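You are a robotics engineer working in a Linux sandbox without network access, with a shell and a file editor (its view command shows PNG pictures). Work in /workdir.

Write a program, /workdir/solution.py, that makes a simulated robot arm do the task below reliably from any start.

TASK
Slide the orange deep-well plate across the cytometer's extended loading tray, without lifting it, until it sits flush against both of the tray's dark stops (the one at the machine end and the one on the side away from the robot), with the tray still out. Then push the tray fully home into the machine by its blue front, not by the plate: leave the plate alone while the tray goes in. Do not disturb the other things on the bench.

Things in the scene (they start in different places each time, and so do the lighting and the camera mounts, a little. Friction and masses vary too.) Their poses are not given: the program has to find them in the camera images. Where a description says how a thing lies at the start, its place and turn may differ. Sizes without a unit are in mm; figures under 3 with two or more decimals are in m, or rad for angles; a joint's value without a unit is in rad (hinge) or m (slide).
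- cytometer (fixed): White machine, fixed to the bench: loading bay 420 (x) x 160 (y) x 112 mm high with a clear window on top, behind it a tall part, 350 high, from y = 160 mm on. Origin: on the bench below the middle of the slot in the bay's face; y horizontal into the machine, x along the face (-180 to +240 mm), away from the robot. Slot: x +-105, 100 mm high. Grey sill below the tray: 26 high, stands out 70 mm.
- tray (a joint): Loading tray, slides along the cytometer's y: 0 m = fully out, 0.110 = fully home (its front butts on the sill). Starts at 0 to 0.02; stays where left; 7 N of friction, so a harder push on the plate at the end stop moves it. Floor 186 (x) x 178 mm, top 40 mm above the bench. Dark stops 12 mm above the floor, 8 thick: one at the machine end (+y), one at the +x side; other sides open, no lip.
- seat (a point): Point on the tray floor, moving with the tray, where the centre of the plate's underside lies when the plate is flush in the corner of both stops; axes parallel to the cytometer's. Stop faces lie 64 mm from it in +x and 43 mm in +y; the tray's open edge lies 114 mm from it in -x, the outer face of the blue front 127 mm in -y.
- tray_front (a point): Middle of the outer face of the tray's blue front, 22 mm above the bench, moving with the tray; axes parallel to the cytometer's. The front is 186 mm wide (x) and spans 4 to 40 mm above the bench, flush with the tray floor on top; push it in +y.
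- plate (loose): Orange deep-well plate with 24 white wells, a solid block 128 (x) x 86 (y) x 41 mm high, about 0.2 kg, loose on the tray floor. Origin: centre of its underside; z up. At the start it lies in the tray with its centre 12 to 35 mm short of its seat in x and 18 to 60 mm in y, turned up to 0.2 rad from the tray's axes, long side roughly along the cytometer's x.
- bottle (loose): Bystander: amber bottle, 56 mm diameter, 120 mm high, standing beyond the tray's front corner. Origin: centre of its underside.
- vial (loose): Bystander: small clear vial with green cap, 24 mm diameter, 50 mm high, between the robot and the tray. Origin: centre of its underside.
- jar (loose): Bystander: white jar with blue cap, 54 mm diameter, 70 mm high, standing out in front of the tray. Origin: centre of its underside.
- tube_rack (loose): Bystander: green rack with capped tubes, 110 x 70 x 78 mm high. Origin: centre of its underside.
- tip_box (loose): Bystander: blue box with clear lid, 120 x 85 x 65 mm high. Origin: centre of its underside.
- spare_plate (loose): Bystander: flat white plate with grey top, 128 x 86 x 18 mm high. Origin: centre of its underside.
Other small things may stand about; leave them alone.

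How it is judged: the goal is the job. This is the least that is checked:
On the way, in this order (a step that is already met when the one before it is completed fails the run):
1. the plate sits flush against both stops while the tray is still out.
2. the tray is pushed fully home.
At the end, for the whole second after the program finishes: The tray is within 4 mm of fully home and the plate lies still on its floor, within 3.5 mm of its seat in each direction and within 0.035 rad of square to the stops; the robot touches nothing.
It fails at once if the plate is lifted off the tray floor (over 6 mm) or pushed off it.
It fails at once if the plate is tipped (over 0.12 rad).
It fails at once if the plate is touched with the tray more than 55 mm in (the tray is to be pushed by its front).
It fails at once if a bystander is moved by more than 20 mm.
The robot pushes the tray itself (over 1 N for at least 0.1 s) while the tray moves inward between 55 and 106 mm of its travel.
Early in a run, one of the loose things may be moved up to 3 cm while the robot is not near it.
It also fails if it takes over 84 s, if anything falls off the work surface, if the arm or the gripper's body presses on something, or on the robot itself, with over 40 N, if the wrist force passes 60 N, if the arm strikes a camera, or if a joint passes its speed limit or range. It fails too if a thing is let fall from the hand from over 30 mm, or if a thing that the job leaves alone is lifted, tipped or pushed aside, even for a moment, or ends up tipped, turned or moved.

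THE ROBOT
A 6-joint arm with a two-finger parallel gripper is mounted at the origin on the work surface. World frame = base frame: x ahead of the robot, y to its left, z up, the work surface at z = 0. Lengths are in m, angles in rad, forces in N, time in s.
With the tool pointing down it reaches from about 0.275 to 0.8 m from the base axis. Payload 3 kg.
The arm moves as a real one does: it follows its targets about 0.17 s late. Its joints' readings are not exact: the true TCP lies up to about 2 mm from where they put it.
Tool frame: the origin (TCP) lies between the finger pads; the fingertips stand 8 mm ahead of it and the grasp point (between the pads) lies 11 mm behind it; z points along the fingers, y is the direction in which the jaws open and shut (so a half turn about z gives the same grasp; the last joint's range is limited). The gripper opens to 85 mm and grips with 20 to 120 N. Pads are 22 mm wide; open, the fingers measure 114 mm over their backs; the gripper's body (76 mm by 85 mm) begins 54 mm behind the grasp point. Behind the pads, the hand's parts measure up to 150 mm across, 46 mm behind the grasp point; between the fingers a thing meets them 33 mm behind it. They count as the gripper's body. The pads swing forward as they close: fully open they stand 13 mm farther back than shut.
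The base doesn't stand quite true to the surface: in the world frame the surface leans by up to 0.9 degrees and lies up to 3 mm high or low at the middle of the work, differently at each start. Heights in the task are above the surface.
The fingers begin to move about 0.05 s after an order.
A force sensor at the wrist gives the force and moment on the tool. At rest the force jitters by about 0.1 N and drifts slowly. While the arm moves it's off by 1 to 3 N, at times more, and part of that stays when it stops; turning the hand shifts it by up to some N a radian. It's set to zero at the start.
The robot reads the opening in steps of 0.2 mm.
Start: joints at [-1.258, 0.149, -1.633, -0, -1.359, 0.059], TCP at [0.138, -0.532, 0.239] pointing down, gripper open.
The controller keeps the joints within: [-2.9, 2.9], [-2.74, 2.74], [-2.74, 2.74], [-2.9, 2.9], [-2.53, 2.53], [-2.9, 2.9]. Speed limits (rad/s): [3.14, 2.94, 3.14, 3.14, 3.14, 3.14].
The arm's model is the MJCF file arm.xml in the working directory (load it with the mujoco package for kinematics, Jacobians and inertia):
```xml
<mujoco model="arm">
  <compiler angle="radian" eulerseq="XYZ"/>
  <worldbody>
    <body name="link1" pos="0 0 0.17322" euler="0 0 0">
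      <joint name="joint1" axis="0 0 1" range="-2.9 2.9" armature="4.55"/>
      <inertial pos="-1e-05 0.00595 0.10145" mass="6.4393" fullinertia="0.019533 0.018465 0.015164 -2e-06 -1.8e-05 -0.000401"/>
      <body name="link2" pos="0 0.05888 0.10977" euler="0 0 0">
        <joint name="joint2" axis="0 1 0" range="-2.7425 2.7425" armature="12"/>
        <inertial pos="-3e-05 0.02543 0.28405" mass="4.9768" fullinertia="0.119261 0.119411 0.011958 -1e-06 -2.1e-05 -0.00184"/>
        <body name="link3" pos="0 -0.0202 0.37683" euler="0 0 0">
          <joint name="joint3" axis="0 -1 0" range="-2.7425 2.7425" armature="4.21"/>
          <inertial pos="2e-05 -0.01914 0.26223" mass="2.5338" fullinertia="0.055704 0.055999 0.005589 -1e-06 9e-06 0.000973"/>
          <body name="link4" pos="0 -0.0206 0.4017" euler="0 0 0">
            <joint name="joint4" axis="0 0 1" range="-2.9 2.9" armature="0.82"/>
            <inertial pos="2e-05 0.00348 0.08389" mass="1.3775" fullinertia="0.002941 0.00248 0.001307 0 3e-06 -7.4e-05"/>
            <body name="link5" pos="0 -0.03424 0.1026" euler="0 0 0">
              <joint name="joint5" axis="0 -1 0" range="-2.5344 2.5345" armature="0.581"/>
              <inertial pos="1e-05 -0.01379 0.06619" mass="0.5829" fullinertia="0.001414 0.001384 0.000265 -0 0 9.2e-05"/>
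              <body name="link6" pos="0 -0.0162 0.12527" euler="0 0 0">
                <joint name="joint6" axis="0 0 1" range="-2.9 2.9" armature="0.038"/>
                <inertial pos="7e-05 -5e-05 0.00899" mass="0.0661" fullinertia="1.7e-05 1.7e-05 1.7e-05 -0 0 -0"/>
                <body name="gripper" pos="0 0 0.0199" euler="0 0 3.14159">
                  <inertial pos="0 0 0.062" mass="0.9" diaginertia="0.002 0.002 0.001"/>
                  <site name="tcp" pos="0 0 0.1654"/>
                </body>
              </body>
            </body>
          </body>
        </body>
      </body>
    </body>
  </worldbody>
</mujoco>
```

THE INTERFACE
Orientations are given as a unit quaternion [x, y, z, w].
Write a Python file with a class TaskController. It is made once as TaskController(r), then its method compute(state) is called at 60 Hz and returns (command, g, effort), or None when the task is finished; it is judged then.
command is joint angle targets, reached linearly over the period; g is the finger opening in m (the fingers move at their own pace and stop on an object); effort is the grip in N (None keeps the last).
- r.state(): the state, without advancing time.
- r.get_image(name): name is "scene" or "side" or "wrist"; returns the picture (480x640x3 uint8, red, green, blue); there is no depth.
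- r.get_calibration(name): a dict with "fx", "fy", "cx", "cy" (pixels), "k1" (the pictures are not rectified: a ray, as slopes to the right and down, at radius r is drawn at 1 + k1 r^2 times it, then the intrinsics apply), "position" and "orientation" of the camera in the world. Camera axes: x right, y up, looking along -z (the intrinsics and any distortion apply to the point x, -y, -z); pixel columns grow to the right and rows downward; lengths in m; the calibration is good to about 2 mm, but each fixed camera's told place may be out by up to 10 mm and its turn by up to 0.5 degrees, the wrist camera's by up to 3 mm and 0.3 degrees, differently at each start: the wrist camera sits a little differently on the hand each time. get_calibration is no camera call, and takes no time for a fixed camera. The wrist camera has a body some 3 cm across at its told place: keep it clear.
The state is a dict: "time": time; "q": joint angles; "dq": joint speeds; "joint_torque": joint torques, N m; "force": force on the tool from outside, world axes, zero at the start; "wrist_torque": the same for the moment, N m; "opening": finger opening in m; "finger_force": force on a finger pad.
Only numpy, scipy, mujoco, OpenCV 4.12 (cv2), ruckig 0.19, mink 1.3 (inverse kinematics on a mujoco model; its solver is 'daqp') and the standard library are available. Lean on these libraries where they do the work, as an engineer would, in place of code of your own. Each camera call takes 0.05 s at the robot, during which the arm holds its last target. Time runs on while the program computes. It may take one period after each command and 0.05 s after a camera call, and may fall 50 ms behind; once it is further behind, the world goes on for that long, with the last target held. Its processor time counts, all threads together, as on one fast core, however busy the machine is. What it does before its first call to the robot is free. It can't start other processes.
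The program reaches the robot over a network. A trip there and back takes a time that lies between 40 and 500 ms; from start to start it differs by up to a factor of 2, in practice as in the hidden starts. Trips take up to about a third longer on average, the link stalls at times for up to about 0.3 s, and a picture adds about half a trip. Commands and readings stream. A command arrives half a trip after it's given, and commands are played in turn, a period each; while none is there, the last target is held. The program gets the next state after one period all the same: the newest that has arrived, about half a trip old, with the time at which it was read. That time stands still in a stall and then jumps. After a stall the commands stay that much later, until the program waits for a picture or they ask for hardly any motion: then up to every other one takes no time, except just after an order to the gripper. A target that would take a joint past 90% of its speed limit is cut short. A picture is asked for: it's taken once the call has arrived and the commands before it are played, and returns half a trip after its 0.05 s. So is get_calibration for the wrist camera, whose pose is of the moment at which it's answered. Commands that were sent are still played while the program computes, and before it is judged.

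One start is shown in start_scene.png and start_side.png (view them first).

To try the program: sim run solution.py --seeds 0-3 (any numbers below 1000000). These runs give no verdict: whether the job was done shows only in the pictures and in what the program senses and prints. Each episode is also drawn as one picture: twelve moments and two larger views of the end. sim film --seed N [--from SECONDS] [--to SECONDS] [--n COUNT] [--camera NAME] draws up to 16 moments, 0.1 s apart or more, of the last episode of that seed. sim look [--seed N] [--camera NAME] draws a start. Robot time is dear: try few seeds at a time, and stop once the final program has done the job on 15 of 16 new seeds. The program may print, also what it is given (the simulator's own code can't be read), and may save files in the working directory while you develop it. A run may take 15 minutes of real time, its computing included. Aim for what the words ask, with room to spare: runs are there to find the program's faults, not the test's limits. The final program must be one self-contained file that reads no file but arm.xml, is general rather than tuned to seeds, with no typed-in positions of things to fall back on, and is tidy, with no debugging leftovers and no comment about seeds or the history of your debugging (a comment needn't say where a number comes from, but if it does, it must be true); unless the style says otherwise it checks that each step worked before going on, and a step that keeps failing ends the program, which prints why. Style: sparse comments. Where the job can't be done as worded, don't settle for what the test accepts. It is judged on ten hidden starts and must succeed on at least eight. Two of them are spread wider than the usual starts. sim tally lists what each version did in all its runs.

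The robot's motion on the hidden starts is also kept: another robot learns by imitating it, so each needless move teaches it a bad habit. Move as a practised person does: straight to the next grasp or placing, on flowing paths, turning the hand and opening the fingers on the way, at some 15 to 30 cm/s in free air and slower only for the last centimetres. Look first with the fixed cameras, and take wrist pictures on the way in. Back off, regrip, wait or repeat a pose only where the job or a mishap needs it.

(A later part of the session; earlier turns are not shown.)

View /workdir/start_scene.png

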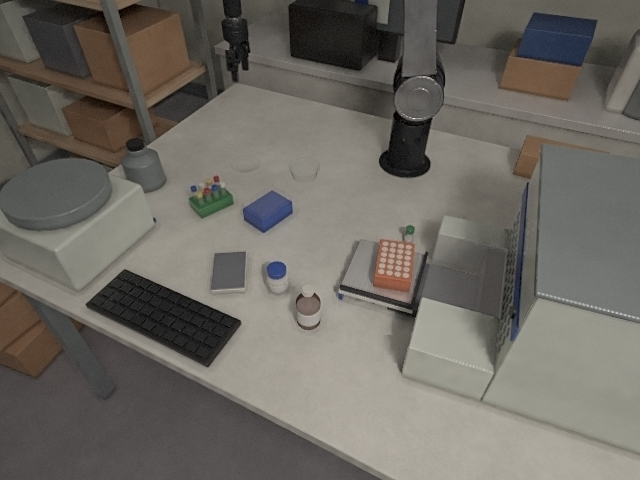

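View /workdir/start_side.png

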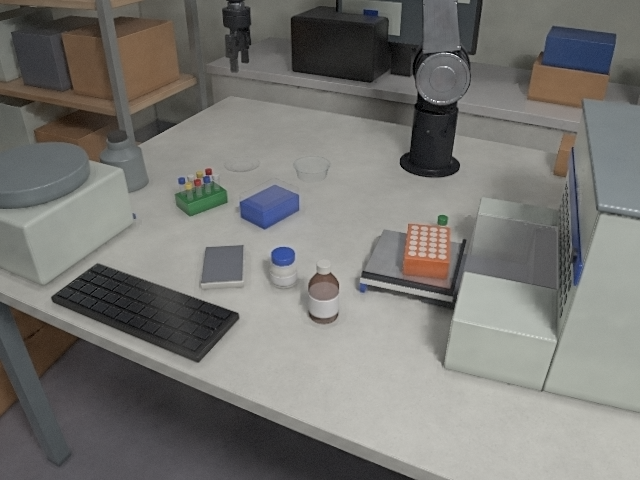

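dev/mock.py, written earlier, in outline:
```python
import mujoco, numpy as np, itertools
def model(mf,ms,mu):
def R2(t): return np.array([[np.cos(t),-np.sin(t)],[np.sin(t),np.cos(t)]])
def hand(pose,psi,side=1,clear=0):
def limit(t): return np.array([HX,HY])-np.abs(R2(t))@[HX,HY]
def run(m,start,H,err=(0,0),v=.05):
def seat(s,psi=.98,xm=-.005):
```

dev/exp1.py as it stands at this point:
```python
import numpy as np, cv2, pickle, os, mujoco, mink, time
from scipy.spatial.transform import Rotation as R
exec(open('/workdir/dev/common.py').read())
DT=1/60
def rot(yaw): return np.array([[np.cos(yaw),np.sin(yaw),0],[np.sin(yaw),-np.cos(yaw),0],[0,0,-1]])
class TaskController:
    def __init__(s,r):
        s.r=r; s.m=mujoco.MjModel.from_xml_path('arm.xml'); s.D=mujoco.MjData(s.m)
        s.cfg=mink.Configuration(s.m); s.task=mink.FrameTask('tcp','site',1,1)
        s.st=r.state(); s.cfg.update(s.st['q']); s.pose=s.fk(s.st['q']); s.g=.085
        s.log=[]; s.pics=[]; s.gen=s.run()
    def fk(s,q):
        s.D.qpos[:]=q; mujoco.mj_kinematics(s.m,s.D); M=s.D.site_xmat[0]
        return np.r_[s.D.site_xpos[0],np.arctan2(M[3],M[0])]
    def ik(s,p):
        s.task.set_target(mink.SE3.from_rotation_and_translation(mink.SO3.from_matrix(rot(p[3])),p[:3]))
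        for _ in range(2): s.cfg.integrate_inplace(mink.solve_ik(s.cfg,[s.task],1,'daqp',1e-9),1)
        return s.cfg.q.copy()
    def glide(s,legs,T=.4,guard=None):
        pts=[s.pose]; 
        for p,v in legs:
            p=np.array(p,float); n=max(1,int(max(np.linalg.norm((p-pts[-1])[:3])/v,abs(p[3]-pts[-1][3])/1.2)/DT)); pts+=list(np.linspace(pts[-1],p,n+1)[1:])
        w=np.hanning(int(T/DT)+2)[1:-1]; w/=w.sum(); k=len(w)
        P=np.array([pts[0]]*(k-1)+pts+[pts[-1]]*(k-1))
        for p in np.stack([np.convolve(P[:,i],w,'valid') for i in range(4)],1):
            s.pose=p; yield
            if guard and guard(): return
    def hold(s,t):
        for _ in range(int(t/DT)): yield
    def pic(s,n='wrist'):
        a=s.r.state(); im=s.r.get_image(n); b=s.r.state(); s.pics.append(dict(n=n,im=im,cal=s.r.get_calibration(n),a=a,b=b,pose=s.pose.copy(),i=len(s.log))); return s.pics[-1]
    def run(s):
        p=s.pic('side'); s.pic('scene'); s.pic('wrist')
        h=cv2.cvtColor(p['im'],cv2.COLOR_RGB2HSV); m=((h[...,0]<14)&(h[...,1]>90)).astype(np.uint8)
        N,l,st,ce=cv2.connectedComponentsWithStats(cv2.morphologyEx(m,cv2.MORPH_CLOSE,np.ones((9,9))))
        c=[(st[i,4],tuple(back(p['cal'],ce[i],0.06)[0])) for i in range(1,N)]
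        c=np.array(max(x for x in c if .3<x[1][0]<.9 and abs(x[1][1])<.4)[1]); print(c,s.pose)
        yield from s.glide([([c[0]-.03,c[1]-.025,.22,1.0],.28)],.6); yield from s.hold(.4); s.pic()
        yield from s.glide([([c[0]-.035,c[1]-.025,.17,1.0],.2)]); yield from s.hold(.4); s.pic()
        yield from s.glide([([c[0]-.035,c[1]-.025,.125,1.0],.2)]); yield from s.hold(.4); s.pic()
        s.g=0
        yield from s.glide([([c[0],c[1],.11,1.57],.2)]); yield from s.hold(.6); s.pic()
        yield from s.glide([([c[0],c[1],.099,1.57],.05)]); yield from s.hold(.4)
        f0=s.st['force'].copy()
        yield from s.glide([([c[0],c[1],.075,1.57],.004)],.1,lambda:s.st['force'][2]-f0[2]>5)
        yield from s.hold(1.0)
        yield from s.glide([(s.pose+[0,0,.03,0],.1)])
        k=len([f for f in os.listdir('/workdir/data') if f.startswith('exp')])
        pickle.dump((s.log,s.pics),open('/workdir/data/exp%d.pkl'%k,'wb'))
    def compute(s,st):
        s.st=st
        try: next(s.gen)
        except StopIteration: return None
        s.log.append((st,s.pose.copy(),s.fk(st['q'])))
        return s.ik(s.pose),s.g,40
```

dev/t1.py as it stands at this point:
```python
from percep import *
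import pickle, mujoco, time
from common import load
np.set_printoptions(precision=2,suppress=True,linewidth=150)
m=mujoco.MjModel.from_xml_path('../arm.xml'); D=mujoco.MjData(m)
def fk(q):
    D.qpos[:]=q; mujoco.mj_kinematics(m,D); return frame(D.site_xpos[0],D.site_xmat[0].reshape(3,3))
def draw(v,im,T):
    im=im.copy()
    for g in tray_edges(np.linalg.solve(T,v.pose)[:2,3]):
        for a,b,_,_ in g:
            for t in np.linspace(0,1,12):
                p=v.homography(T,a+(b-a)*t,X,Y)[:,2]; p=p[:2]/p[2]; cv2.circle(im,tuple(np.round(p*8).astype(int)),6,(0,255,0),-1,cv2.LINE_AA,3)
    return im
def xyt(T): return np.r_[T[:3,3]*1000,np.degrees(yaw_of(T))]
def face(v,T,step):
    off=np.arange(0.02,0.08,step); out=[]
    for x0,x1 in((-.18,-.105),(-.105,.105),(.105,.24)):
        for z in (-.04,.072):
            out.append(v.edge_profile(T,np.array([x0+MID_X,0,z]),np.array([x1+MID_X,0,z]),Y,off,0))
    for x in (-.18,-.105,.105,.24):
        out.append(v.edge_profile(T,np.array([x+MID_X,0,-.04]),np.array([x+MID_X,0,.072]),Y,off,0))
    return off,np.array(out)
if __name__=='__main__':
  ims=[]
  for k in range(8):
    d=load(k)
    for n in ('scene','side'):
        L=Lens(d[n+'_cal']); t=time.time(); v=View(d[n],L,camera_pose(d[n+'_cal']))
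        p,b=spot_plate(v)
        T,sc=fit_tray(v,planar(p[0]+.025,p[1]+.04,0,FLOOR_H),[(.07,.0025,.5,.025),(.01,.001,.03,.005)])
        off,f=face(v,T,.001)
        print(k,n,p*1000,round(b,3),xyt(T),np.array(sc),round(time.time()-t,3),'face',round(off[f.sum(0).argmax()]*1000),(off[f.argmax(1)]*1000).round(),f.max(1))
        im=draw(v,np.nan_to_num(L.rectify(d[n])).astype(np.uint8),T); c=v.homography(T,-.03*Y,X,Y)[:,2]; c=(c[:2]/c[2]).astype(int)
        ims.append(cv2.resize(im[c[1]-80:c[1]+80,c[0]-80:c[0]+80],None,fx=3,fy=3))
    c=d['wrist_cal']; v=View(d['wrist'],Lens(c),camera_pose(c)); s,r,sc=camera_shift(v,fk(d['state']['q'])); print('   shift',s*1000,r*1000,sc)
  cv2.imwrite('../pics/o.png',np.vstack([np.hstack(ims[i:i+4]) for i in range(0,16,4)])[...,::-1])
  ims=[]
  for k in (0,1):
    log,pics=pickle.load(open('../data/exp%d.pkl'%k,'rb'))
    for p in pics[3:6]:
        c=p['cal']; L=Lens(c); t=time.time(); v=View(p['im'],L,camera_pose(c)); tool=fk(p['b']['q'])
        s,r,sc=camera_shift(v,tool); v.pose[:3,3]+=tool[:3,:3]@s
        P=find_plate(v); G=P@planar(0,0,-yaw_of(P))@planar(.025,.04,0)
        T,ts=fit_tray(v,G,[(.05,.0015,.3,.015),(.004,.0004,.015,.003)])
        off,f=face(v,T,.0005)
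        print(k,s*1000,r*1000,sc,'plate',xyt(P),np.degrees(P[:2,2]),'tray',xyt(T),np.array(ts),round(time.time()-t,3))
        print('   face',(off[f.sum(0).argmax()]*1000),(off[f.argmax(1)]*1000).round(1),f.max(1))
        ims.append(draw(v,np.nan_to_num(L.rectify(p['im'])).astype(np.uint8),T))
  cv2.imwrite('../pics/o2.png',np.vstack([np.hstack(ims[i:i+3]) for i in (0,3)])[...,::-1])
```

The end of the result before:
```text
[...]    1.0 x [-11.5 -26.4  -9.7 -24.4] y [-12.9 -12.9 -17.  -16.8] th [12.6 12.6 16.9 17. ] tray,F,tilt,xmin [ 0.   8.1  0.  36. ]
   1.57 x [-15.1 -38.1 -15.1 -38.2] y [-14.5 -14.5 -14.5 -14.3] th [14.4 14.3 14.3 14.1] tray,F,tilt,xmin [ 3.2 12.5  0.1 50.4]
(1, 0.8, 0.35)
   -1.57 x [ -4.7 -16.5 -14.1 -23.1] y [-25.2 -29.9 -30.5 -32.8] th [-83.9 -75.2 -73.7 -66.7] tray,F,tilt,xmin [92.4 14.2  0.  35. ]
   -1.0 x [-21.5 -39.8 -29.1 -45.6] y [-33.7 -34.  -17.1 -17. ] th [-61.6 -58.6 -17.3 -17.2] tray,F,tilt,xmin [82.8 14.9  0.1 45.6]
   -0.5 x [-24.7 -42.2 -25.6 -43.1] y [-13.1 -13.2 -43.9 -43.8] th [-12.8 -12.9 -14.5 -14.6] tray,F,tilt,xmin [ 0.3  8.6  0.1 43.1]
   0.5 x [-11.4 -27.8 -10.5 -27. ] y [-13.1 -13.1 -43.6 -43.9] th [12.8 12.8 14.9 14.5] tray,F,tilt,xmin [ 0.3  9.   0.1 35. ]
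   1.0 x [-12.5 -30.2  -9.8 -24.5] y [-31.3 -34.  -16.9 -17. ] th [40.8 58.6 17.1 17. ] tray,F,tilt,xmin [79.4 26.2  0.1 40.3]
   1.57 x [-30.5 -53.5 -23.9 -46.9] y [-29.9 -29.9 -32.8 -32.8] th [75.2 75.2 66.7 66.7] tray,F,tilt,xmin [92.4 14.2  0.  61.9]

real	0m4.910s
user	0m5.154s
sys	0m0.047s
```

```bash
cd /workdir; cat > dev/exp2.py <<'E'
exec(open('/workdir/dev/exp1.py').read()); Base=TaskController
exec(open('/workdir/dev/percep.py').read())
class TaskController(Base):
    def tool(s,q):
        s.D.qpos[:]=q; mujoco.mj_kinematics(s.m,s.D); return frame(s.D.site_xpos[0],s.D.site_xmat[0].reshape(3,3))
    def look(s):
        p=s.pic(); v=View(p['im'],s.L,s.tool(p['b']['q'])@s.mount); P=find_plate(v); return v,P
    def w(s,x,y,z,yaw): return np.r_[(s.T@[x,y,z,1])[:3],yaw+yaw_of(s.T)]
    def mark(s,n): s.marks.append((n,len(s.log)))
    def run(s):
        s.marks=[]
        p=s.pic('scene'); v=View(p['im'],Lens(p['cal']),camera_pose(p['cal'])); c,_=spot_plate(v)
        T,_=fit_tray(v,planar(c[0]+.025,c[1]+.04,0,FLOOR_H),[(.07,.0025,.5,.025)])
        p=s.pic(); s.L=Lens(p['cal']); tool=s.tool(s.st['q']); s.mount=np.linalg.solve(tool,camera_pose(p['cal']))
        s.mount[:3,3]+=camera_shift(View(p['im'],s.L,camera_pose(p['cal'])),tool)[0]
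        yaw=yaw_of(T)
        yield from s.glide([([c[0]-.04,c[1]-.025,.19,yaw+.8],.28)],.5); yield from s.hold(.25)
        v,P=s.look(); s.T,_=fit_tray(v,P@planar(0,0,yaw-yaw_of(P))@planar(.025,.04,0),[(.05,.0015,.1,.01),(.004,.0004,.015,.003)])
        Q=np.linalg.solve(s.T,P); q=np.r_[Q[:2,3],(yaw_of(Q)+np.pi/2)%np.pi-np.pi/2]; print('plate',q)
        def hand(p,cl=0,z=.017,psi=.8):
            a,b=PAD_GAP*np.sin(psi),PAD_GAP*np.cos(psi)
            h=planar(*p)@[-.064+a/2-.011*np.cos(psi)-cl,-.043+b/2-.011*np.sin(psi)-cl,0,1]
            return s.w(h[0],h[1],z+OPEN_TIP,p[2]+psi)
        yield from s.glide([(hand(q,.005,.055),.2),(hand(q,.005),.08),(hand(q),.03)]); yield from s.hold(.4); s.mark('slide')
        yield from s.glide([(hand([-.01,-.003,0]),.03)]); yield from s.hold(.4); s.mark('y')
        yield from s.glide([(hand([-.01,.002,0]),.004)],.1); yield from s.hold(.4); s.mark('x')
        f0=s.log[s.marks[1][1]-1][0]['force']
        yield from s.glide([(hand([.005,.002,0]),.005)],.1,lambda:(s.st['force']-f0)@s.T[:3,0]<-10); yield from s.hold(.5); s.mark('off')
        yield from s.glide([(hand([0,0,0],.0),.02),(hand([0,0,0],.005),.03),(hand([0,0,0],.005,.05),.1)]); yield from s.hold(.3)
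        v,P=s.look(); T2,_=fit_tray(v,s.T,[(.008,.0004,.015,.003)]); Q=np.linalg.solve(T2,P); print('after',Q[:2,3],yaw_of(Q),'tray moved',np.linalg.solve(s.T,T2)[:3,3])
        yield from s.glide([(s.w(0,0,.07,1.57),.15)]); s.g=0; yield from s.hold(.5)
        yield from s.glide([(s.w(0,0,.052,1.57),.08)]); yield from s.hold(.4); s.mark('top')
        yield from s.glide([(s.w(0,0,.0483,1.57),.005)],.1); yield from s.hold(.4); s.mark('drag+')
        yield from s.glide([(s.w(.006,0,.0483,1.57),.005)],.1); yield from s.hold(.3); s.mark('drag-')
        yield from s.glide([(s.w(-.008,0,.0483,1.57),.008)],.1); yield from s.hold(.3); s.mark('end')
        yield from s.glide([(s.w(-.008,0,.07,1.57),.08)])
        k=len([f for f in os.listdir('/workdir/data') if f.startswith('exp')])
        pickle.dump((s.log,s.pics),open('/workdir/data/exp%d.pkl'%k,'wb'))
        for (n,a),(_,b) in zip(s.marks,s.marks[1:]):
            if n in('slide','y','top'): f0=np.mean([l[0]['force'] for l in s.log[a-5:a]],0)
            print(n)
            for st,c,m in s.log[a:b:12] if n!='off' and (n!='top') else s.log[b-2:b-1]:
                loc=lambda p:(np.linalg.solve(s.T,np.r_[p[:3],1])[:3]*1000).round(1)
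                print('  ',loc(c),loc(m),((st['force']-f0)@s.T[:3,:3]).round(2),round(st['opening']*1000,1))
E
sim run dev/exp2.py --seeds 2-3
```

```text
seed 2: stopped at 21.27 s: the force at the wrist passed 60 N (21.27 s)
  peaks (forces smoothed over 0.04 s; joint_speed as a share of its limit): {'wrist_N': 60.23, 'joint_speed': 0.37}
  printed:
    plate [-0.02547349 -0.02051376 -0.02030416]
    after [-2.17904825e-05  1.97712026e-04] -0.002771110443800599 tray moved [-0.00254148  0.00485559  0.        ]
seed 3: stopped at 21.95 s: the force at the wrist passed 60 N (21.95 s)
  peaks (forces smoothed over 0.04 s; joint_speed as a share of its limit): {'wrist_N': 60.03, 'joint_speed': 0.37}
  printed:
    plate [-0.02577774 -0.06132946 -0.07817958]
    after [-0.00056687 -0.00011114] 0.0022497340667615635 tray moved [5.38903492e-04 3.93559160e-03 3.46907149e-18]
seed 2 drawn, picture: /workdir/pics/film_12_2.png
seed 3 drawn, picture: /workdir/pics/film_12_3.png
2 run
```

View /workdir/pics/film_12_2.png

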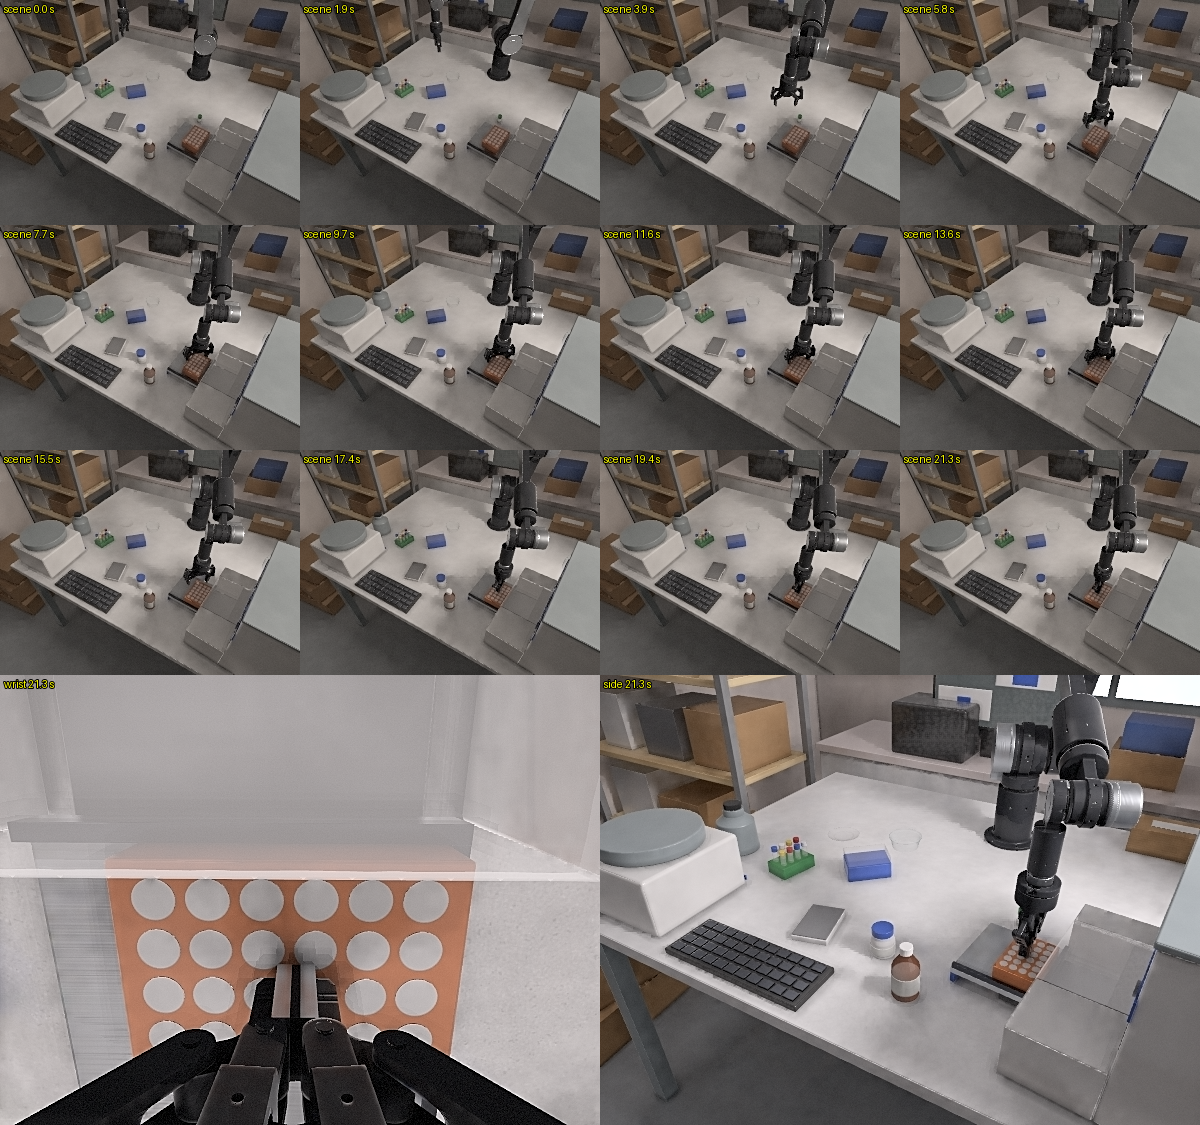

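```bash
cd /workdir; python - <<'E'
s=open('dev/exp2.py').read()
a=s.index("        yield from s.glide([(s.w(0,0,.07,1.57),.15)])"); b=s.index("        k=len(")
s=s[:a]+"""        yield from s.glide([(hand([-.01,0,0],.004),.08),(hand([-.01,0,0]),.02)]); yield from s.hold(.4); s.mark('top')
        yield from s.glide([(hand([-.01,.012,0]),.005)],.1,lambda:(s.st['force']-f0)@s.T[:3,1]<-5); yield from s.hold(.4); s.mark('drag+')
        yield from s.glide([(s.pose+[*(s.T[:3,0]*.006),0],.004)],.1); yield from s.hold(.3); s.mark('end')
        yield from s.glide([(hand([-.01,0,0],.004),.02),(hand([-.01,0,0],.004,.06),.1)])
"""+s[b:]
open('dev/exp2.py','w').write(s)
E
sim run dev/exp2.py --seeds 4-5
```

```text
seed 4: ran (24.28 s)
  peaks (forces smoothed over 0.04 s; joint_speed as a share of its limit): {'wrist_N': 16.13, 'joint_speed': 0.22}
  printed:
    plate [-0.0263338  -0.03618173  0.14694644]
    after [-0.0002752  -0.00011353] -0.00126768960472229 tray moved [1.64942588e-17 6.00000000e-03 0.00000000e+00]
    slide
       [-63.9 -63.1  12. ] [-64.4 -63.3  11.7] [-0.08  0.08 -0.2 ] 85.0
       [-63.5 -62.1  12. ] [-64.1 -63.2  11.9] [0.09 0.04 0.03] 85.0
       [-61.9 -57.2  12. ] [-63.7 -63.   12. ] [-0.25 -0.1  -0.34] 85.0
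       [-60.  -51.5  12. ] [-62.2 -59.2  12. ] [-0.37 -0.4  -0.38] 85.0
       [-58.2 -45.8  12. ] [-59.8 -53.6  12. ] [-0.09 -0.05 -0.17] 85.0
       [-56.3 -40.1  12. ] [-58.5 -48.1  12. ] [-0.08 -0.29 -0.61] 85.0
       [-54.4 -34.4  12. ] [-56.8 -42.4  12. ] [-0.11 -0.21 -0.38] 85.0
       [-52.6 -28.7  12. ] [-55.1 -36.7  12. ] [ 0.42 -0.18 -0.18] 85.0
       [-51.2 -24.6  12. ] [-53.4 -31.3  12. ] [-0.24 -0.72 -0.27] 85.0
       [-51.1 -24.2  12. ] [-51.7 -26.   12. ] [-0.22 -0.19  0.39] 85.0
       [-51.1 -24.2  12. ] [-51.2 -24.3  11.9] [-0.52 -0.37  0.41] 85.0
    y
       [-51.1 -24.2  12. ] [-51.1 -24.2  12. ] [-0.09 -0.07 -0.04] 85.0
       [-51.1 -23.5  12. ] [-51.1 -24.2  12. ] [-0.12 -0.05 -0.13] 85.0
       [-51.1 -22.7  12. ] [-51.1 -23.9  12. ] [ 0.26 -0.3  -0.2 ] 85.0
       [-51.1 -21.9  12. ] [-51. -23.  12.] [ 0.45 -0.21  0.11] 85.0
       [-51.1 -21.1  12. ] [-51.  -22.3  12. ] [ 0.71 -1.83  0.24] 85.0
       [-51.1 -20.3  12. ] [-51. -22.  12.] [ 1.51 -6.1   1.33] 85.0
       [-51.1 -19.5  12. ] [-51.  -21.7  12. ] [ 1.54 -7.09  1.47] 85.0
       [-51.1 -19.2  12. ] [-51.  -20.8  12. ] [ 1.04 -6.77  1.32] 85.0
       [-51.1 -19.2  12. ] [-51.  -20.2  12. ] [ 1.13 -6.44  1.54] 85.0
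    x
       [-51.1 -19.2  12. ] [-51.  -20.1  12. ] [ 1.14 -6.71  1.7 ] 85.0
       [-50.3 -19.2  12. ] [-51.  -20.1  12. ] [ 0.97 -6.74  1.62] 85.0
       [-49.3 -19.2  12. ] [-51. -20.  12.] [-1.06 -6.78  2.57] 85.0
       [-48.3 -19.2  12. ] [-50.6 -19.9  11.9] [-3.   -6.49  4.2 ] 85.0
       [-47.3 -19.2  12. ] [-49.8 -19.4  11.9] [-3.05 -6.66  4.22] 85.0
       [-46.3 -19.2  12. ] [-48.9 -19.   11.9] [-3.45 -6.32  4.25] 85.0
       [-45.2 -19.2  12. ] [-48.1 -18.6  11.9] [-3.27 -6.49  3.99] 85.0
       [-44.2 -19.2  12. ] [-47.3 -18.2  11.9] [-2.85 -6.47  3.97] 85.0
       [-43.2 -19.2  12. ] [-46.5 -17.8  11.9] [-2.84 -6.44  4.1 ] 85.0
       [-42.2 -19.2  12. ] [-45.6 -17.3  11.9] [-2.83 -6.27  3.89] 85.0
       [-41.2 -19.2  12. ] [-44.8 -16.9  11.9] [-2.96 -6.32  4.34] 85.0
       [-40.2 -19.2  12. ] [-44.  -16.5  11.9] [-3.04 -6.2   3.98] 85.0
       [-39.2 -19.2  12. ] [-43.2 -16.1  11.9] [-2.96 -6.6   4.22] 85.0
       [-38.2 -19.2  12. ] [-42.3 -15.7  11.9] [-2.98 -6.61  4.13] 85.0
       [-37.2 -19.2  12. ] [-41.5 -15.3  11.9] [-3.27 -6.42  4.22] 85.0
       [-36.2 -19.2  12. ] [-40.8 -14.9  11.9] [-4.96 -6.04  5.58] 85.0
       [-36.1 -19.2  12. ] [-40.7 -14.8  11.9] [-9.55 -6.19  8.51] 85.0
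       [-36.1 -19.2  12. ] [-40.7 -14.8  11.8] [-10.9   -6.21   9.48] 85.0
    off
       [-51.1 -21.2  12. ] [-52.1 -21.7  11.2] [ 0.44  0.13 -0.06] 85.0
    top
       [-51.1 -12.8  12. ] [-50.6 -13.7  12. ] [ 1.04 -6.8   1.15] 85.0
    drag+
       [-51.1 -12.8  12. ] [-50.6 -13.7  12. ] [ 1.1  -6.93  1.27] 85.0
       [-50.4 -12.8  12. ] [-50.6 -13.7  12. ] [ 1.2  -6.73  1.16] 85.0
       [-49.6 -12.8  12. ] [-50.5 -13.7  12. ] [-0.67 -6.78  2.18] 85.0
       [-48.8 -12.8  12. ] [-50.4 -13.6  11.9] [-3.58 -6.57  4.07] 85.0
       [-48.  -12.8  12. ] [-50.2 -13.4  11.8] [-5.38 -6.57  4.44] 85.0
       [-47.2 -12.8  12. ] [-49.8 -13.2  11.6] [-5.95 -6.61  3.9 ] 85.0
       [-46.4 -12.8  12. ] [-49.3 -13.   11.4] [-6.35 -6.89  3.27] 85.0
       [-45.6 -12.8  12. ] [-48.9 -12.7  11.3] [-7.07 -6.85  2.85] 85.0
       [-45.1 -12.8  12. ] [-48.4 -12.5  11.2] [-7.07 -6.57  2.14] 85.0
       [-45.1 -12.8  12. ] [-47.9 -12.2  11. ] [-7.75 -6.8   2.08] 85.0
seed 5: ran (23.72 s)
  peaks (forces smoothed over 0.04 s; joint_speed as a share of its limit): {'wrist_N': 19.85, 'joint_speed': 0.21}
  printed:
    plate [-0.02615294 -0.03352116 -0.18008643]
    after [-0.00043028  0.00015437] -0.00037974729191024895 tray moved [-0.0004  0.0048  0.    ]
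    slide
       [-70.4 -47.   12. ] [-70.6 -47.1  11.6] [ 0.13 -0.02 -0.07] 85.0
       [-69.7 -46.2  12. ] [-70.2 -46.9  11.9] [ 0.15 -0.31  0.12] 85.0
       [-66.3 -42.2  12. ] [-69.8 -46.7  12. ] [-0.21 -0.32 -0.26] 85.0
       [-62.3 -37.5  12. ] [-66.7 -43.4  12.1] [-0.06 -0.79 -0.03] 85.0
       [-58.4 -32.9  12. ] [-63.5 -39.   12.1] [-0.   -1.02  0.95] 85.0
       [-54.5 -28.2  12. ] [-59.9 -34.7  12. ] [-0.02 -1.39  0.55] 85.0
       [-51.5 -24.6  12. ] [-56.1 -30.1  12. ] [ 0.09 -1.21  0.35] 85.0
       [-51.1 -24.2  12. ] [-52.4 -25.8  11.9] [ 0.5  -0.8   0.81] 85.0
       [-51.1 -24.2  12. ] [-51.3 -24.3  11.8] [ 0.21 -1.09  0.94] 85.0
    y
       [-51.1 -24.2  12. ] [-51.2 -24.2  11.9] [ 0.03  0.08 -0.1 ] 85.0
       [-51.1 -23.5  12. ] [-51.1 -24.2  12. ] [ 0.17  0.1  -0.22] 85.0
       [-51.1 -22.7  12. ] [-51.1 -23.8  12. ] [ 0.08 -0.1  -0.1 ] 85.0
       [-51.1 -21.9  12. ] [-51.  -23.1  12. ] [ 0.41 -0.61 -0.52] 85.0
       [-51.1 -21.1  12. ] [-51.  -22.5  12. ] [ 1.17 -2.72  0.23] 85.0
       [-51.1 -20.3  12. ] [-51.  -22.2  12. ] [ 1.65 -6.53  1.37] 85.0
       [-51.1 -19.5  12. ] [-51.  -21.7  12. ] [ 1.22 -6.77  1.57] 85.0
       [-51.1 -19.2  12. ] [-51.  -20.9  12. ] [ 1.23 -6.62  1.15] 85.0
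       [-51.1 -19.2  12. ] [-51.  -20.3  12. ] [ 1.39 -6.75  1.03] 85.0
    x
       [-51.1 -19.2  12. ] [-51.  -20.2  12. ] [ 1.49 -6.71  0.9 ] 85.0
       [-50.3 -19.2  12. ] [-51.  -20.2  12. ] [ 1.4  -6.65  1.04] 85.0
       [-49.3 -19.2  12. ] [-50.9 -20.2  12. ] [-0.4  -6.58  1.45] 85.0
       [-48.3 -19.2  12. ] [-50.5 -20.   11.9] [-1.48 -6.2   1.99] 85.0
       [-47.3 -19.2  12. ] [-49.7 -19.6  11.8] [-2.49 -6.87  2.77] 85.0
       [-46.3 -19.2  12. ] [-48.9 -19.3  11.8] [-2.38 -6.61  2.62] 85.0
       [-45.3 -19.2  12. ] [-48.  -18.9  11.8] [-2.25 -6.72  2.41] 85.0
       [-44.3 -19.2  12. ] [-47.1 -18.5  11.8] [-2.43 -6.71  2.49] 85.0
       [-43.3 -19.2  12. ] [-46.3 -18.2  11.8] [-3.01 -6.79  2.49] 85.0
       [-42.3 -19.2  12. ] [-45.4 -17.8  11.8] [-2.91 -6.69  2.3 ] 85.0
       [-41.3 -19.2  12. ] [-44.6 -17.4  11.8] [-2.72 -6.7   2.6 ] 85.0
       [-40.3 -19.2  12. ] [-43.7 -17.1  11.8] [-3.01 -6.8   2.62] 85.0
       [-39.3 -19.2  12. ] [-42.8 -16.7  11.8] [-2.83 -6.88  2.28] 85.0
       [-38.3 -19.2  12. ] [-42.  -16.4  11.8] [-2.85 -6.78  2.54] 85.0
       [-37.3 -19.2  12. ] [-41.7 -16.2  11.8] [-7.25 -6.82  5.36] 85.0
       [-36.7 -19.2  12. ] [-41.6 -16.1  11.7] [-11.48  -6.93   7.94] 85.0
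       [-36.7 -19.2  12. ] [-41.5 -16.   11.6] [-14.67  -7.    10.13] 85.0
       [-36.7 -19.2  12. ] [-41.5 -16.   11.6] [-15.06  -7.06   9.94] 85.0
    off
       [-51.1 -21.2  12. ] [-51.6 -21.4  11.5] [-0.11  0.05  0.27] 85.0
    top
       [-51.1 -13.7  12. ] [-51.  -14.9  12. ] [ 0.76 -6.83  0.94] 85.0
    drag+
       [-51.1 -13.7  12. ] [-51.  -14.9  12. ] [ 0.74 -6.84  1.  ] 85.0
       [-50.4 -13.7  12. ] [-51.  -14.9  12. ] [ 0.69 -6.8   1.04] 85.0
       [-49.6 -13.7  12. ] [-50.9 -14.9  11.9] [-0.82 -6.79  1.81] 85.0
       [-48.8 -13.7  12. ] [-50.8 -14.8  11.9] [-3.95 -6.76  3.89] 85.0
       [-48.  -13.7  12. ] [-50.5 -14.6  11.8] [-5.21 -6.59  4.09] 85.0
       [-47.2 -13.7  12. ] [-50.  -14.4  11.6] [-5.15 -6.92  3.22] 85.0
       [-46.4 -13.7  12. ] [-49.5 -14.2  11.4] [-5.97 -6.9   2.36] 85.0
       [-45.6 -13.7  12. ] [-48.9 -13.9  11.3] [-6.58 -6.86  2.28] 85.0
       [-45.1 -13.7  12. ] [-48.4 -13.7  11.1] [-6.35 -6.84  1.58] 85.0
       [-45.1 -13.7  12. ] [-47.8 -13.5  11. ] [-6.59 -7.14  1.09] 85.0
seed 4 drawn, picture: /workdir/pics/film_14_4.png
seed 5 drawn, picture: /workdir/pics/film_14_5.png
2 run
```

```bash
cd /workdir/dev; cat > t3.py <<'E'
import pickle,numpy as np,mujoco,mink
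np.set_printoptions(precision=2,suppress=True,linewidth=200)
exec(open('exp1.py').read().split('class Task')[0])
log,pics=pickle.load(open('../data/exp2.pkl','rb'))
m=mujoco.MjModel.from_xml_path('../arm.xml'); cfg=mink.Configuration(m); task=mink.FrameTask('tcp','site',1,1); cfg.update(log[0][0]['q'])
for i,(st,p,a) in enumerate(log):
    task.set_target(mink.SE3.from_rotation_and_translation(mink.SO3.from_matrix(rot(p[3])),p[:3]))
    for _ in range(2): cfg.integrate_inplace(mink.solve_ik(cfg,[task],1,'daqp',1e-9),1)
    if 330<i<900 and i%20==0: print(round(st['time'],2),(cfg.q-st['q'])*1000,st['dq']*1000,st['joint_torque'][:3],st['force'])
t=np.array([l[0]['time'] for l in log]); d=np.diff(t); print(np.sort(d)[-10:],(d==0).sum())
E
python t3.py
cat > mock3.py <<'E'
from mock import *
from scipy.optimize import linprog
def plan(s,goal,psi,side,mu=.8,margin=.004,over=.005,n=16):
    c2=HX**2+HY**2; al=np.arctan(mu)
    pts=np.array([[-HX+GAP*np.sin(psi),-HY]]*2+[[-HX,-HY+GAP*np.cos(psi)]]*2)*[side,1]
    ang=np.array([np.pi/2-al,np.pi/2+al,-al,al]); f=np.c_[side*np.cos(ang),np.sin(ang)]
    mom=(pts[:,0]*f[:,1]-pts[:,1]*f[:,0])/c2
    T=np.linspace(s[2],goal,n+1); mid=(T[1:]+T[:-1])/2
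    step=np.hstack([R2(t)@f.T for t in mid]); tri=np.kron(np.tril(np.ones((n,n))),np.ones(4))
    Ax,Ay=tri*step[0],tri*step[1]
    lim=np.array([limit(t) for t in T[1:]]); hi=lim-margin-s[:2]; lo=-.114-over+(HX-lim[:,0])-s[0]
    I=np.eye(n); O=0*I
    A=np.block([[Ax,-I,O,O],[Ay,O,-I,O],[-Ax,O,O,-I]]); b=np.r_[hi[:,0],hi[:,1],-lo]
    r=linprog(np.r_[np.ones(4*n),np.full(2*n,20),np.full(n,3)],A,b,np.c_[np.kron(I,mom),np.zeros((n,3*n))],np.diff(T))
    lam=r.x[:4*n]; sl=r.x[4*n:].reshape(3,n).max(1)
    P=np.r_[[s],np.c_[s[0]+Ax@lam,s[1]+Ay@lam,T[1:]]]
    return r.fun,P,sl
def best(s,psi=.3,**k):
    o=[]
    for th in (s[2]%np.pi,s[2]%np.pi-np.pi):
        if abs(th)<2.2:
            side=1 if th>0 else -1; o.append((*plan(np.r_[s[:2],th],side*.12,psi,side,**k),side))
    return min(o,key=lambda a:a[0])
if __name__=='__main__':
  M=[model(*f) for f in ((1,.25,.25),(.75,.35,.35),(1.25,.4,.4),(.6,.25,.25))]
  for th in (-1.35,-1.1,-.8,-.5,.5,.8,1.1,1.35,1.57):
    for x,y in ((-.012,-.018),(-.035,-.018),(-.012,-.06),(-.035,-.06)):
        s=np.r_[np.minimum([x,y],limit(th)-.002),th]; c,P,sl,side=best(s)
        H=[hand(P[0],.3,side,.005)]+[hand(p,.3,side) for p in P]
        print(th,s[:2]*1e3,side,'slack',sl*1e3,'end',P[-1,:2]*1e3,'|',*[run(m,P[0],H)[[2,3,4]] for m in M])
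E
python mock3.py
```

```text
6.57 [-0.03  0.33  1.5  -0.08 -1.12  0.15] [ 0.95  1.35  3.91  0.41 -0.34  0.17] [ 11.34 -11.73  29.49] [-1.42 -4.42 -0.29]
6.9 [  1.84   4.91   7.22  -0.08  -3.23 -12.86] [ 0.12  0.45  2.64 -0.11  0.27  0.51] [ 11.4  -11.39  29.77] [-1.5  -4.84 -0.44]
7.23 [  6.09  16.31  23.21  -0.07 -10.11 -44.14] [  22.42   55.44   79.53    0.51  -44.76 -142.81] [12.   -9.19 30.53] [-1.58 -5.3  -0.38]
7.57 [  5.98  16.76  24.3   -0.06  -8.17 -44.96] [  22.4    59.58   86.18    0.01  -30.1  -160.03] [ 12.04 -10.43  29.97] [-1.53 -5.78  0.41]
7.9 [  3.89  11.16  16.33  -0.06  -5.33 -29.55] [  20.21   59.57   85.51    0.05  -27.57 -151.96] [ 11.91 -11.57  29.71] [-1.15 -5.53  0.68]
8.23 [ 0.09  0.26  0.72 -0.06 -0.27 -1.55] [  1.96   2.98   6.92  -0.32  -3.28 -16.68] [ 11.58 -13.98  29.13] [-1.33 -5.63  0.6 ]
8.56 [ 0.63  0.42  0.7  -0.07 -0.18  0.66] [ 0.14  0.44  1.19  0.98 -0.12 -0.45] [ 11.59 -13.42  29.76] [-1.15 -5.3  -0.1 ]
8.9 [ 1.62  0.88  1.32 -0.07 -0.48  2.58] [ 6.3   3.65  5.07 -0.08 -0.51  0.05] [ 11.8 -13.4  29.8] [-1.01 -5.78 -0.09]
9.22 [ 2.09  0.92  1.39  0.03 -0.27  2.98] [ 0.91  2.94  4.32 -0.19 -3.5  11.46] [ 13.82 -13.31  29.89] [-0.25 -8.42  0.28]
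9.57 [3.06 0.99 1.45 0.14 0.26 2.53] [ 6.31  2.24  3.31 -0.17 -2.94  5.75] [ 16.27 -13.    30.15] [ -0.45 -12.4    1.44]
9.9 [1.94 0.34 0.5  0.14 0.6  1.41] [ 4.2   2.4   3.4   0.11 -1.02  4.71] [ 16.05 -13.18  30.05] [ -0.46 -12.04   1.38]
10.21 [1.35 0.55 0.79 0.13 0.51 0.84] [-0.09 -1.06  0.25 -1.2   0.46  0.06] [ 16.07 -13.09  30.1 ] [ -0.21 -12.34   1.08]
10.57 [ 0.32  3.13  4.76  0.11  0.12 -0.1 ] [ -1.16   9.74  12.59   0.91 -10.8   -0.15] [ 14.78 -12.63  31.08] [ -2.33 -12.03   1.82]
10.9 [-0.7   3.29  5.23  0.1   1.11 -1.04] [-0.9  10.54 15.65 -0.56 -5.1  -0.38] [ 12.36 -12.64  31.47] [ -4.37 -12.17   3.02]
11.22 [-1.68  3.49  5.52  0.09  0.98 -2.04] [-0.18 10.07 15.99  0.17 -5.74  0.57] [ 10.11 -12.78  31.48] [ -4.02 -12.24   2.63]
11.57 [-2.68  3.39  5.4   0.09  1.01 -3.02] [-1.05 10.7  16.25  0.07 -5.2  -0.44] [  7.68 -12.9   31.51] [ -4.07 -11.95   2.52]
11.88 [-3.66  3.59  5.69  0.09  0.9  -3.41] [ 0.15 11.04 16.57 -0.07 -5.63 -1.45] [  5.42 -13.01  31.5 ] [ -4.59 -12.2    2.76]
12.22 [-4.63  3.51  5.56  0.09  0.94 -3.8 ] [-0.28 12.26 16.67  0.4  -5.63  0.72] [  3.01 -13.09  31.5 ] [ -4.04 -11.91   2.71]
12.57 [-5.61  3.42  5.44  0.09  0.95 -3.64] [-0.27 10.78 16.41  0.62 -4.53 -0.76] [  0.63 -13.21  31.52] [ -4.52 -12.16   2.57]
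12.89 [-6.6   3.59  5.8   0.05  2.14 -3.66] [ -1.13   9.67  14.64  -0.74 -15.4  -24.6 ] [ -1.63 -12.71  32.21] [ -7.75 -11.93   4.83]
13.22 [-7.15  2.05  3.77 -0.02  6.35 -2.73] [ -0.07  11.17  14.59   0.79 -14.08  -4.04] [ -3.98 -11.56  33.9 ] [-14.73 -11.76   8.68]
13.55 [-7.18  0.74  1.93 -0.05  8.33 -2.21] [-0.4   0.88 -0.3  -0.88  0.61  0.14] [ -4.26 -11.4   34.24] [-16.83 -11.69  10.02]
13.9 [-7.34 -5.49 -7.31 -0.05 11.38 -2.36] [-0.4   0.08  0.82 -1.6  -1.07  0.25] [ -4.28 -13.54  32.81] [-16.8  -11.71  10.01]
14.23 [-10.95 -26.64 -30.84  -0.06  13.54  -6.11] [ -1.05 -16.22 -47.87  -1.91  64.4    0.16] [ -6.88 -63.59   3.24] [-2.63 -6.09  4.47]
14.57 [ -4.77 -32.53   6.81  -0.08 -41.47  -1.74] [ -32.12 -131.03  -11.08   -0.58  -27.41   -9.73] [-11.96 -66.23  10.24] [-0.67 -5.02 -0.52]
14.9 [-0.19 -2.03  6.69 -0.08 -5.21 -0.27] [ -1.64 -33.84  36.04  -0.   -52.08  -0.52] [-12.22 -55.5   30.54] [-1.05 -5.41 -0.14]
15.6 [ 0.38  0.53 -2.11 -0.08  3.03  0.33] [-0.92  0.4   0.47  0.98 -0.1   0.19] [-12.1  -61.58  30.11] [-1.14 -4.93 -0.39]
15.93 [  5.34  13.94 -32.84  -0.07  45.36   5.29] [ -0.21  -1.43 -12.52  -1.54  88.08  -1.19] [ -6.78 -40.3    3.36] [-1.44 -5.13  0.27]
[0.04 0.04 0.04 0.04 0.04 0.07 0.08 0.33 0.38 0.59] 32
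-1.35 [-12.  -30.9] 1 slack [0. 0. 0.] end [-39.  -11.4] | [11.1  3.6 11.8] [65.5 80.3 14.7] [70.2 33.3 14.1] [10.3  2.2 10.9]
-1.35 [-35.  -30.9] 1 slack [ 0.   0.  41.2] end [-39.  -11.4] | [80.1 90.1 14.4] [79.8 31.7 14.1] [77.8 32.9 14.3] [90.  25.  14.3]
-1.35 [-12. -60.] 1 slack [0. 0. 0.] end [-41.2 -11.4] | [9.6 0.9 9.8] [65.5 39.4 14.3] [68.  33.7 14.2] [9.2 0.1 8.1]
-1.35 [-35. -60.] -1 slack [0. 0. 0.] end [-22.9 -11.4] | [-9.3  0.4  8.9] [-9.4  0.4  8.9] [-12.7   6.6  12.9] [-9.1  0.   8.1]
-1.1 [-12.  -35.5] 1 slack [0. 0. 0.] end [-37.4 -11.4] | [73.8 35.3 14.7] [76.9 32.4 14.5] [84.1 27.3 14.4] [76.1 33.8 14.6]
-1.1 [-35.  -35.5] 1 slack [0.  0.  7.8] end [-37.1 -11.4] | [78.8 94.8 14.4] [90.  25.  15.1] [88.  26.4 15.4] [79.6 62.2 13.1]
-1.1 [-12. -60.] -1 slack [0. 0. 0.] end [-22.3 -11.4] | [-9.2  0.2  8.7] [-9.2  0.2  8.7] [-10.7   2.9  11.8] [-9.1  0.   8.1]
-1.1 [-35. -60.] -1 slack [0. 0. 0.] end [-20.1 -11.4] | [-9.1  0.1  8.2] [-9.1  0.1  8.2] [-10.2   2.1  11.2] [-9.1  0.   8.1]
-0.8 [-13.4 -34.9] -1 slack [0.  3.7 0. ] end [-41.6 -11.4] | [-9.2  0.2  8.7] [-9.2  0.3  8.9] [-9.7  1.1 11.1] [-9.1  0.   8.7]
-0.8 [-35.  -34.9] -1 slack [0.  1.9 0. ] end [-35.2 -11.4] | [-9.1  0.   8.1] [-9.1  0.   8.4] [-9.3  0.3  9.5] [-9.1  0.   8.1]
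-0.8 [-13.4 -60. ] -1 slack [0. 0. 0.] end [-29.3 -11.4] | [-9.1  0.   8.1] [-9.1  0.   8.1] [-9.5  0.8  9.4] [-9.1  0.   8.1]
-0.8 [-35. -60.] -1 slack [0. 0. 0.] end [-50.3 -11.4] | [-9.1  0.   8.1] [-8.8  0.   8.1] [-9.2  0.7 10.1] [-9.1  0.   8.1]
-0.5 [-14.8 -27.4] -1 slack [0. 0. 0.] end [-23.  -11.4] | [-9.1  0.   8.5] [-9.   0.   8.6] [-9.2  0.1  9.1] [-9.1  0.   8.4]
-0.5 [-35.  -27.4] -1 slack [0.  0.7 0.7] end [-42.1 -11.4] | [-9.1  0.   8.4] [-9.1  0.   8.4] [-9.3  0.2  9.9] [-9.1  0.   8.3]
-0.5 [-14.8 -60. ] -1 slack [0. 0. 0.] end [-33.5 -33.3] | [-7.9  0.   8.1] [-7.6  0.   8.1] [-7.7  0.8  9.6] [-7.6  0.   8.1]
-0.5 [-35. -60.] -1 slack [0. 0. 0.] end [-50.3 -33.3] | [-7.9  0.   8.1] [-7.9  0.   8.1] [-7.9  0.6 10.2] [-7.9  0.   8.1]
0.5 [-14.8 -27.4] 1 slack [0.  2.1 0. ] end [-11.7 -11.4] | [9.1 0.  8.1] [9.1 0.  8.1] [ 9.3  0.3 10.3] [9.1 0.  8.1]
0.5 [-35.  -27.4] 1 slack [0. 0. 0.] end [-26.7 -11.4] | [9.1 0.  8.5] [9.  0.  8.6] [9.2 0.1 9.1] [9.1 0.  8.4]
0.5 [-14.8 -60. ] 1 slack [0. 0. 0.] end [ -8.7 -34.9] | [9.2 0.  8.1] [8.9 0.  8.1] [9.1 0.5 9.6] [8.9 0.  8.1]
0.5 [-35. -60.] 1 slack [0. 0. 0.] end [-17.3 -33.3] | [8.1 0.  8.1] [8.  0.  8.1] [8.  0.5 9.1] [8.  0.  8.1]
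0.8 [-13.4 -34.9] 1 slack [0.  1.9 0. ] end [-21.5 -11.4] | [9.1 0.  8.1] [9.1 0.  8.2] [ 9.3  0.3 11.2] [9.1 0.  8.1]
0.8 [-35.  -34.9] 1 slack [0.  2.  5.9] end [-21.7 -11.4] | [9.1 0.  8.7] [9.1 0.  9. ] [ 9.3  0.3 10.4] [9.1 0.  8.6]
0.8 [-13.4 -60. ] 1 slack [0. 0. 0.] end [ -8.7 -14.6] | [10.6  0.   8.1] [10.4  0.   8.1] [10.5  0.5  9. ] [10.4  0.   8.1]
0.8 [-35. -60.] 1 slack [0. 0. 0.] end [-15.3 -11.4] | [9.1 0.  8.1] [8.7 0.  8.1] [9.3 0.9 9.8] [9.  0.  8.1]
1.1 [-12.  -35.5] 1 slack [0.  1.3 9.4] end [-36.7 -11.4] | [9.1 0.  8.1] [9.1 0.  8.1] [9.6 0.8 9.2] [9.1 0.  8.1]
1.1 [-35.  -35.5] -1 slack [0. 0. 0.] end [-21.9 -11.4] | [-68.8  35.6  14.3] [-88.3  26.2  14.9] [-83.7  29.1  15.4] [-90.   25.   14.3]
1.1 [-12. -60.] 1 slack [0. 0. 0.] end [-21.1 -11.4] | [9.1 0.  8.1] [9.2 0.1 8.2] [10.4  2.2 11.8] [9.1 0.  8.1]
1.1 [-35. -60.] 1 slack [0. 0. 0.] end [-38.9 -11.4] | [9.1 0.1 8.1] [9.1 0.1 8.3] [10.   1.7 10.4] [9.1 0.  8.1]
1.35 [-12.  -30.9] 1 slack [ 0.   0.7 22.6] end [-32.5 -11.4] | [9.1 0.  8.1] [9.1 0.1 8.1] [9.6 0.9 9.6] [9.1 0.  8.1]
1.35 [-35.  -30.9] -1 slack [0.  4.1 0. ] end [-33.9 -11.4] | [-14.1   9.2  12.6] [-81.9  62.8  13.4] [-82.9  77.1  13.3] [-61.3  41.   13.7]
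1.35 [-12. -60.] 1 slack [0. 0. 0.] end [-36.1 -11.4] | [9.2 0.2 8.5] [9.3 0.4 9.1] [12.   5.3 13.3] [9.1 0.  8.1]
1.35 [-35. -60.] 1 slack [0. 0. 0.] end [-36.1 -11.4] | [9.4 0.6 9.9] [9.4 0.5 9.8] [11.8  5.1 12.3] [9.1 0.1 8.1]
1.57 [-12. -23.] 1 slack [ 0.   0.1 37.9] end [-40.6 -11.4] | [9.1 0.  8.4] [9.2 0.1 8.9] [9.7 0.9 9.4] [9.1 0.  8.2]
1.57 [-35. -23.] 1 slack [ 0.   0.1 60.9] end [-40.6 -11.4] | [9.1 0.  8.2] [9.1 0.  8.6] [9.4 0.6 9.2] [9.1 0.  8.2]
1.57 [-12. -60.] 1 slack [0. 0. 0.] end [-35.4 -11.4] | [9.4 0.6 9.3] [9.3 0.3 9.5] [58.2 39.4 14.2] [9.2 0.1 8.1]
1.57 [-35. -60.] -1 slack [0. 0. 0.] end [-18.4 -11.4] | [-9.5  0.7  9.5] [-9.4  0.6  9.5] [-14.    9.   13.5] [-9.2  0.2  8.4]
```

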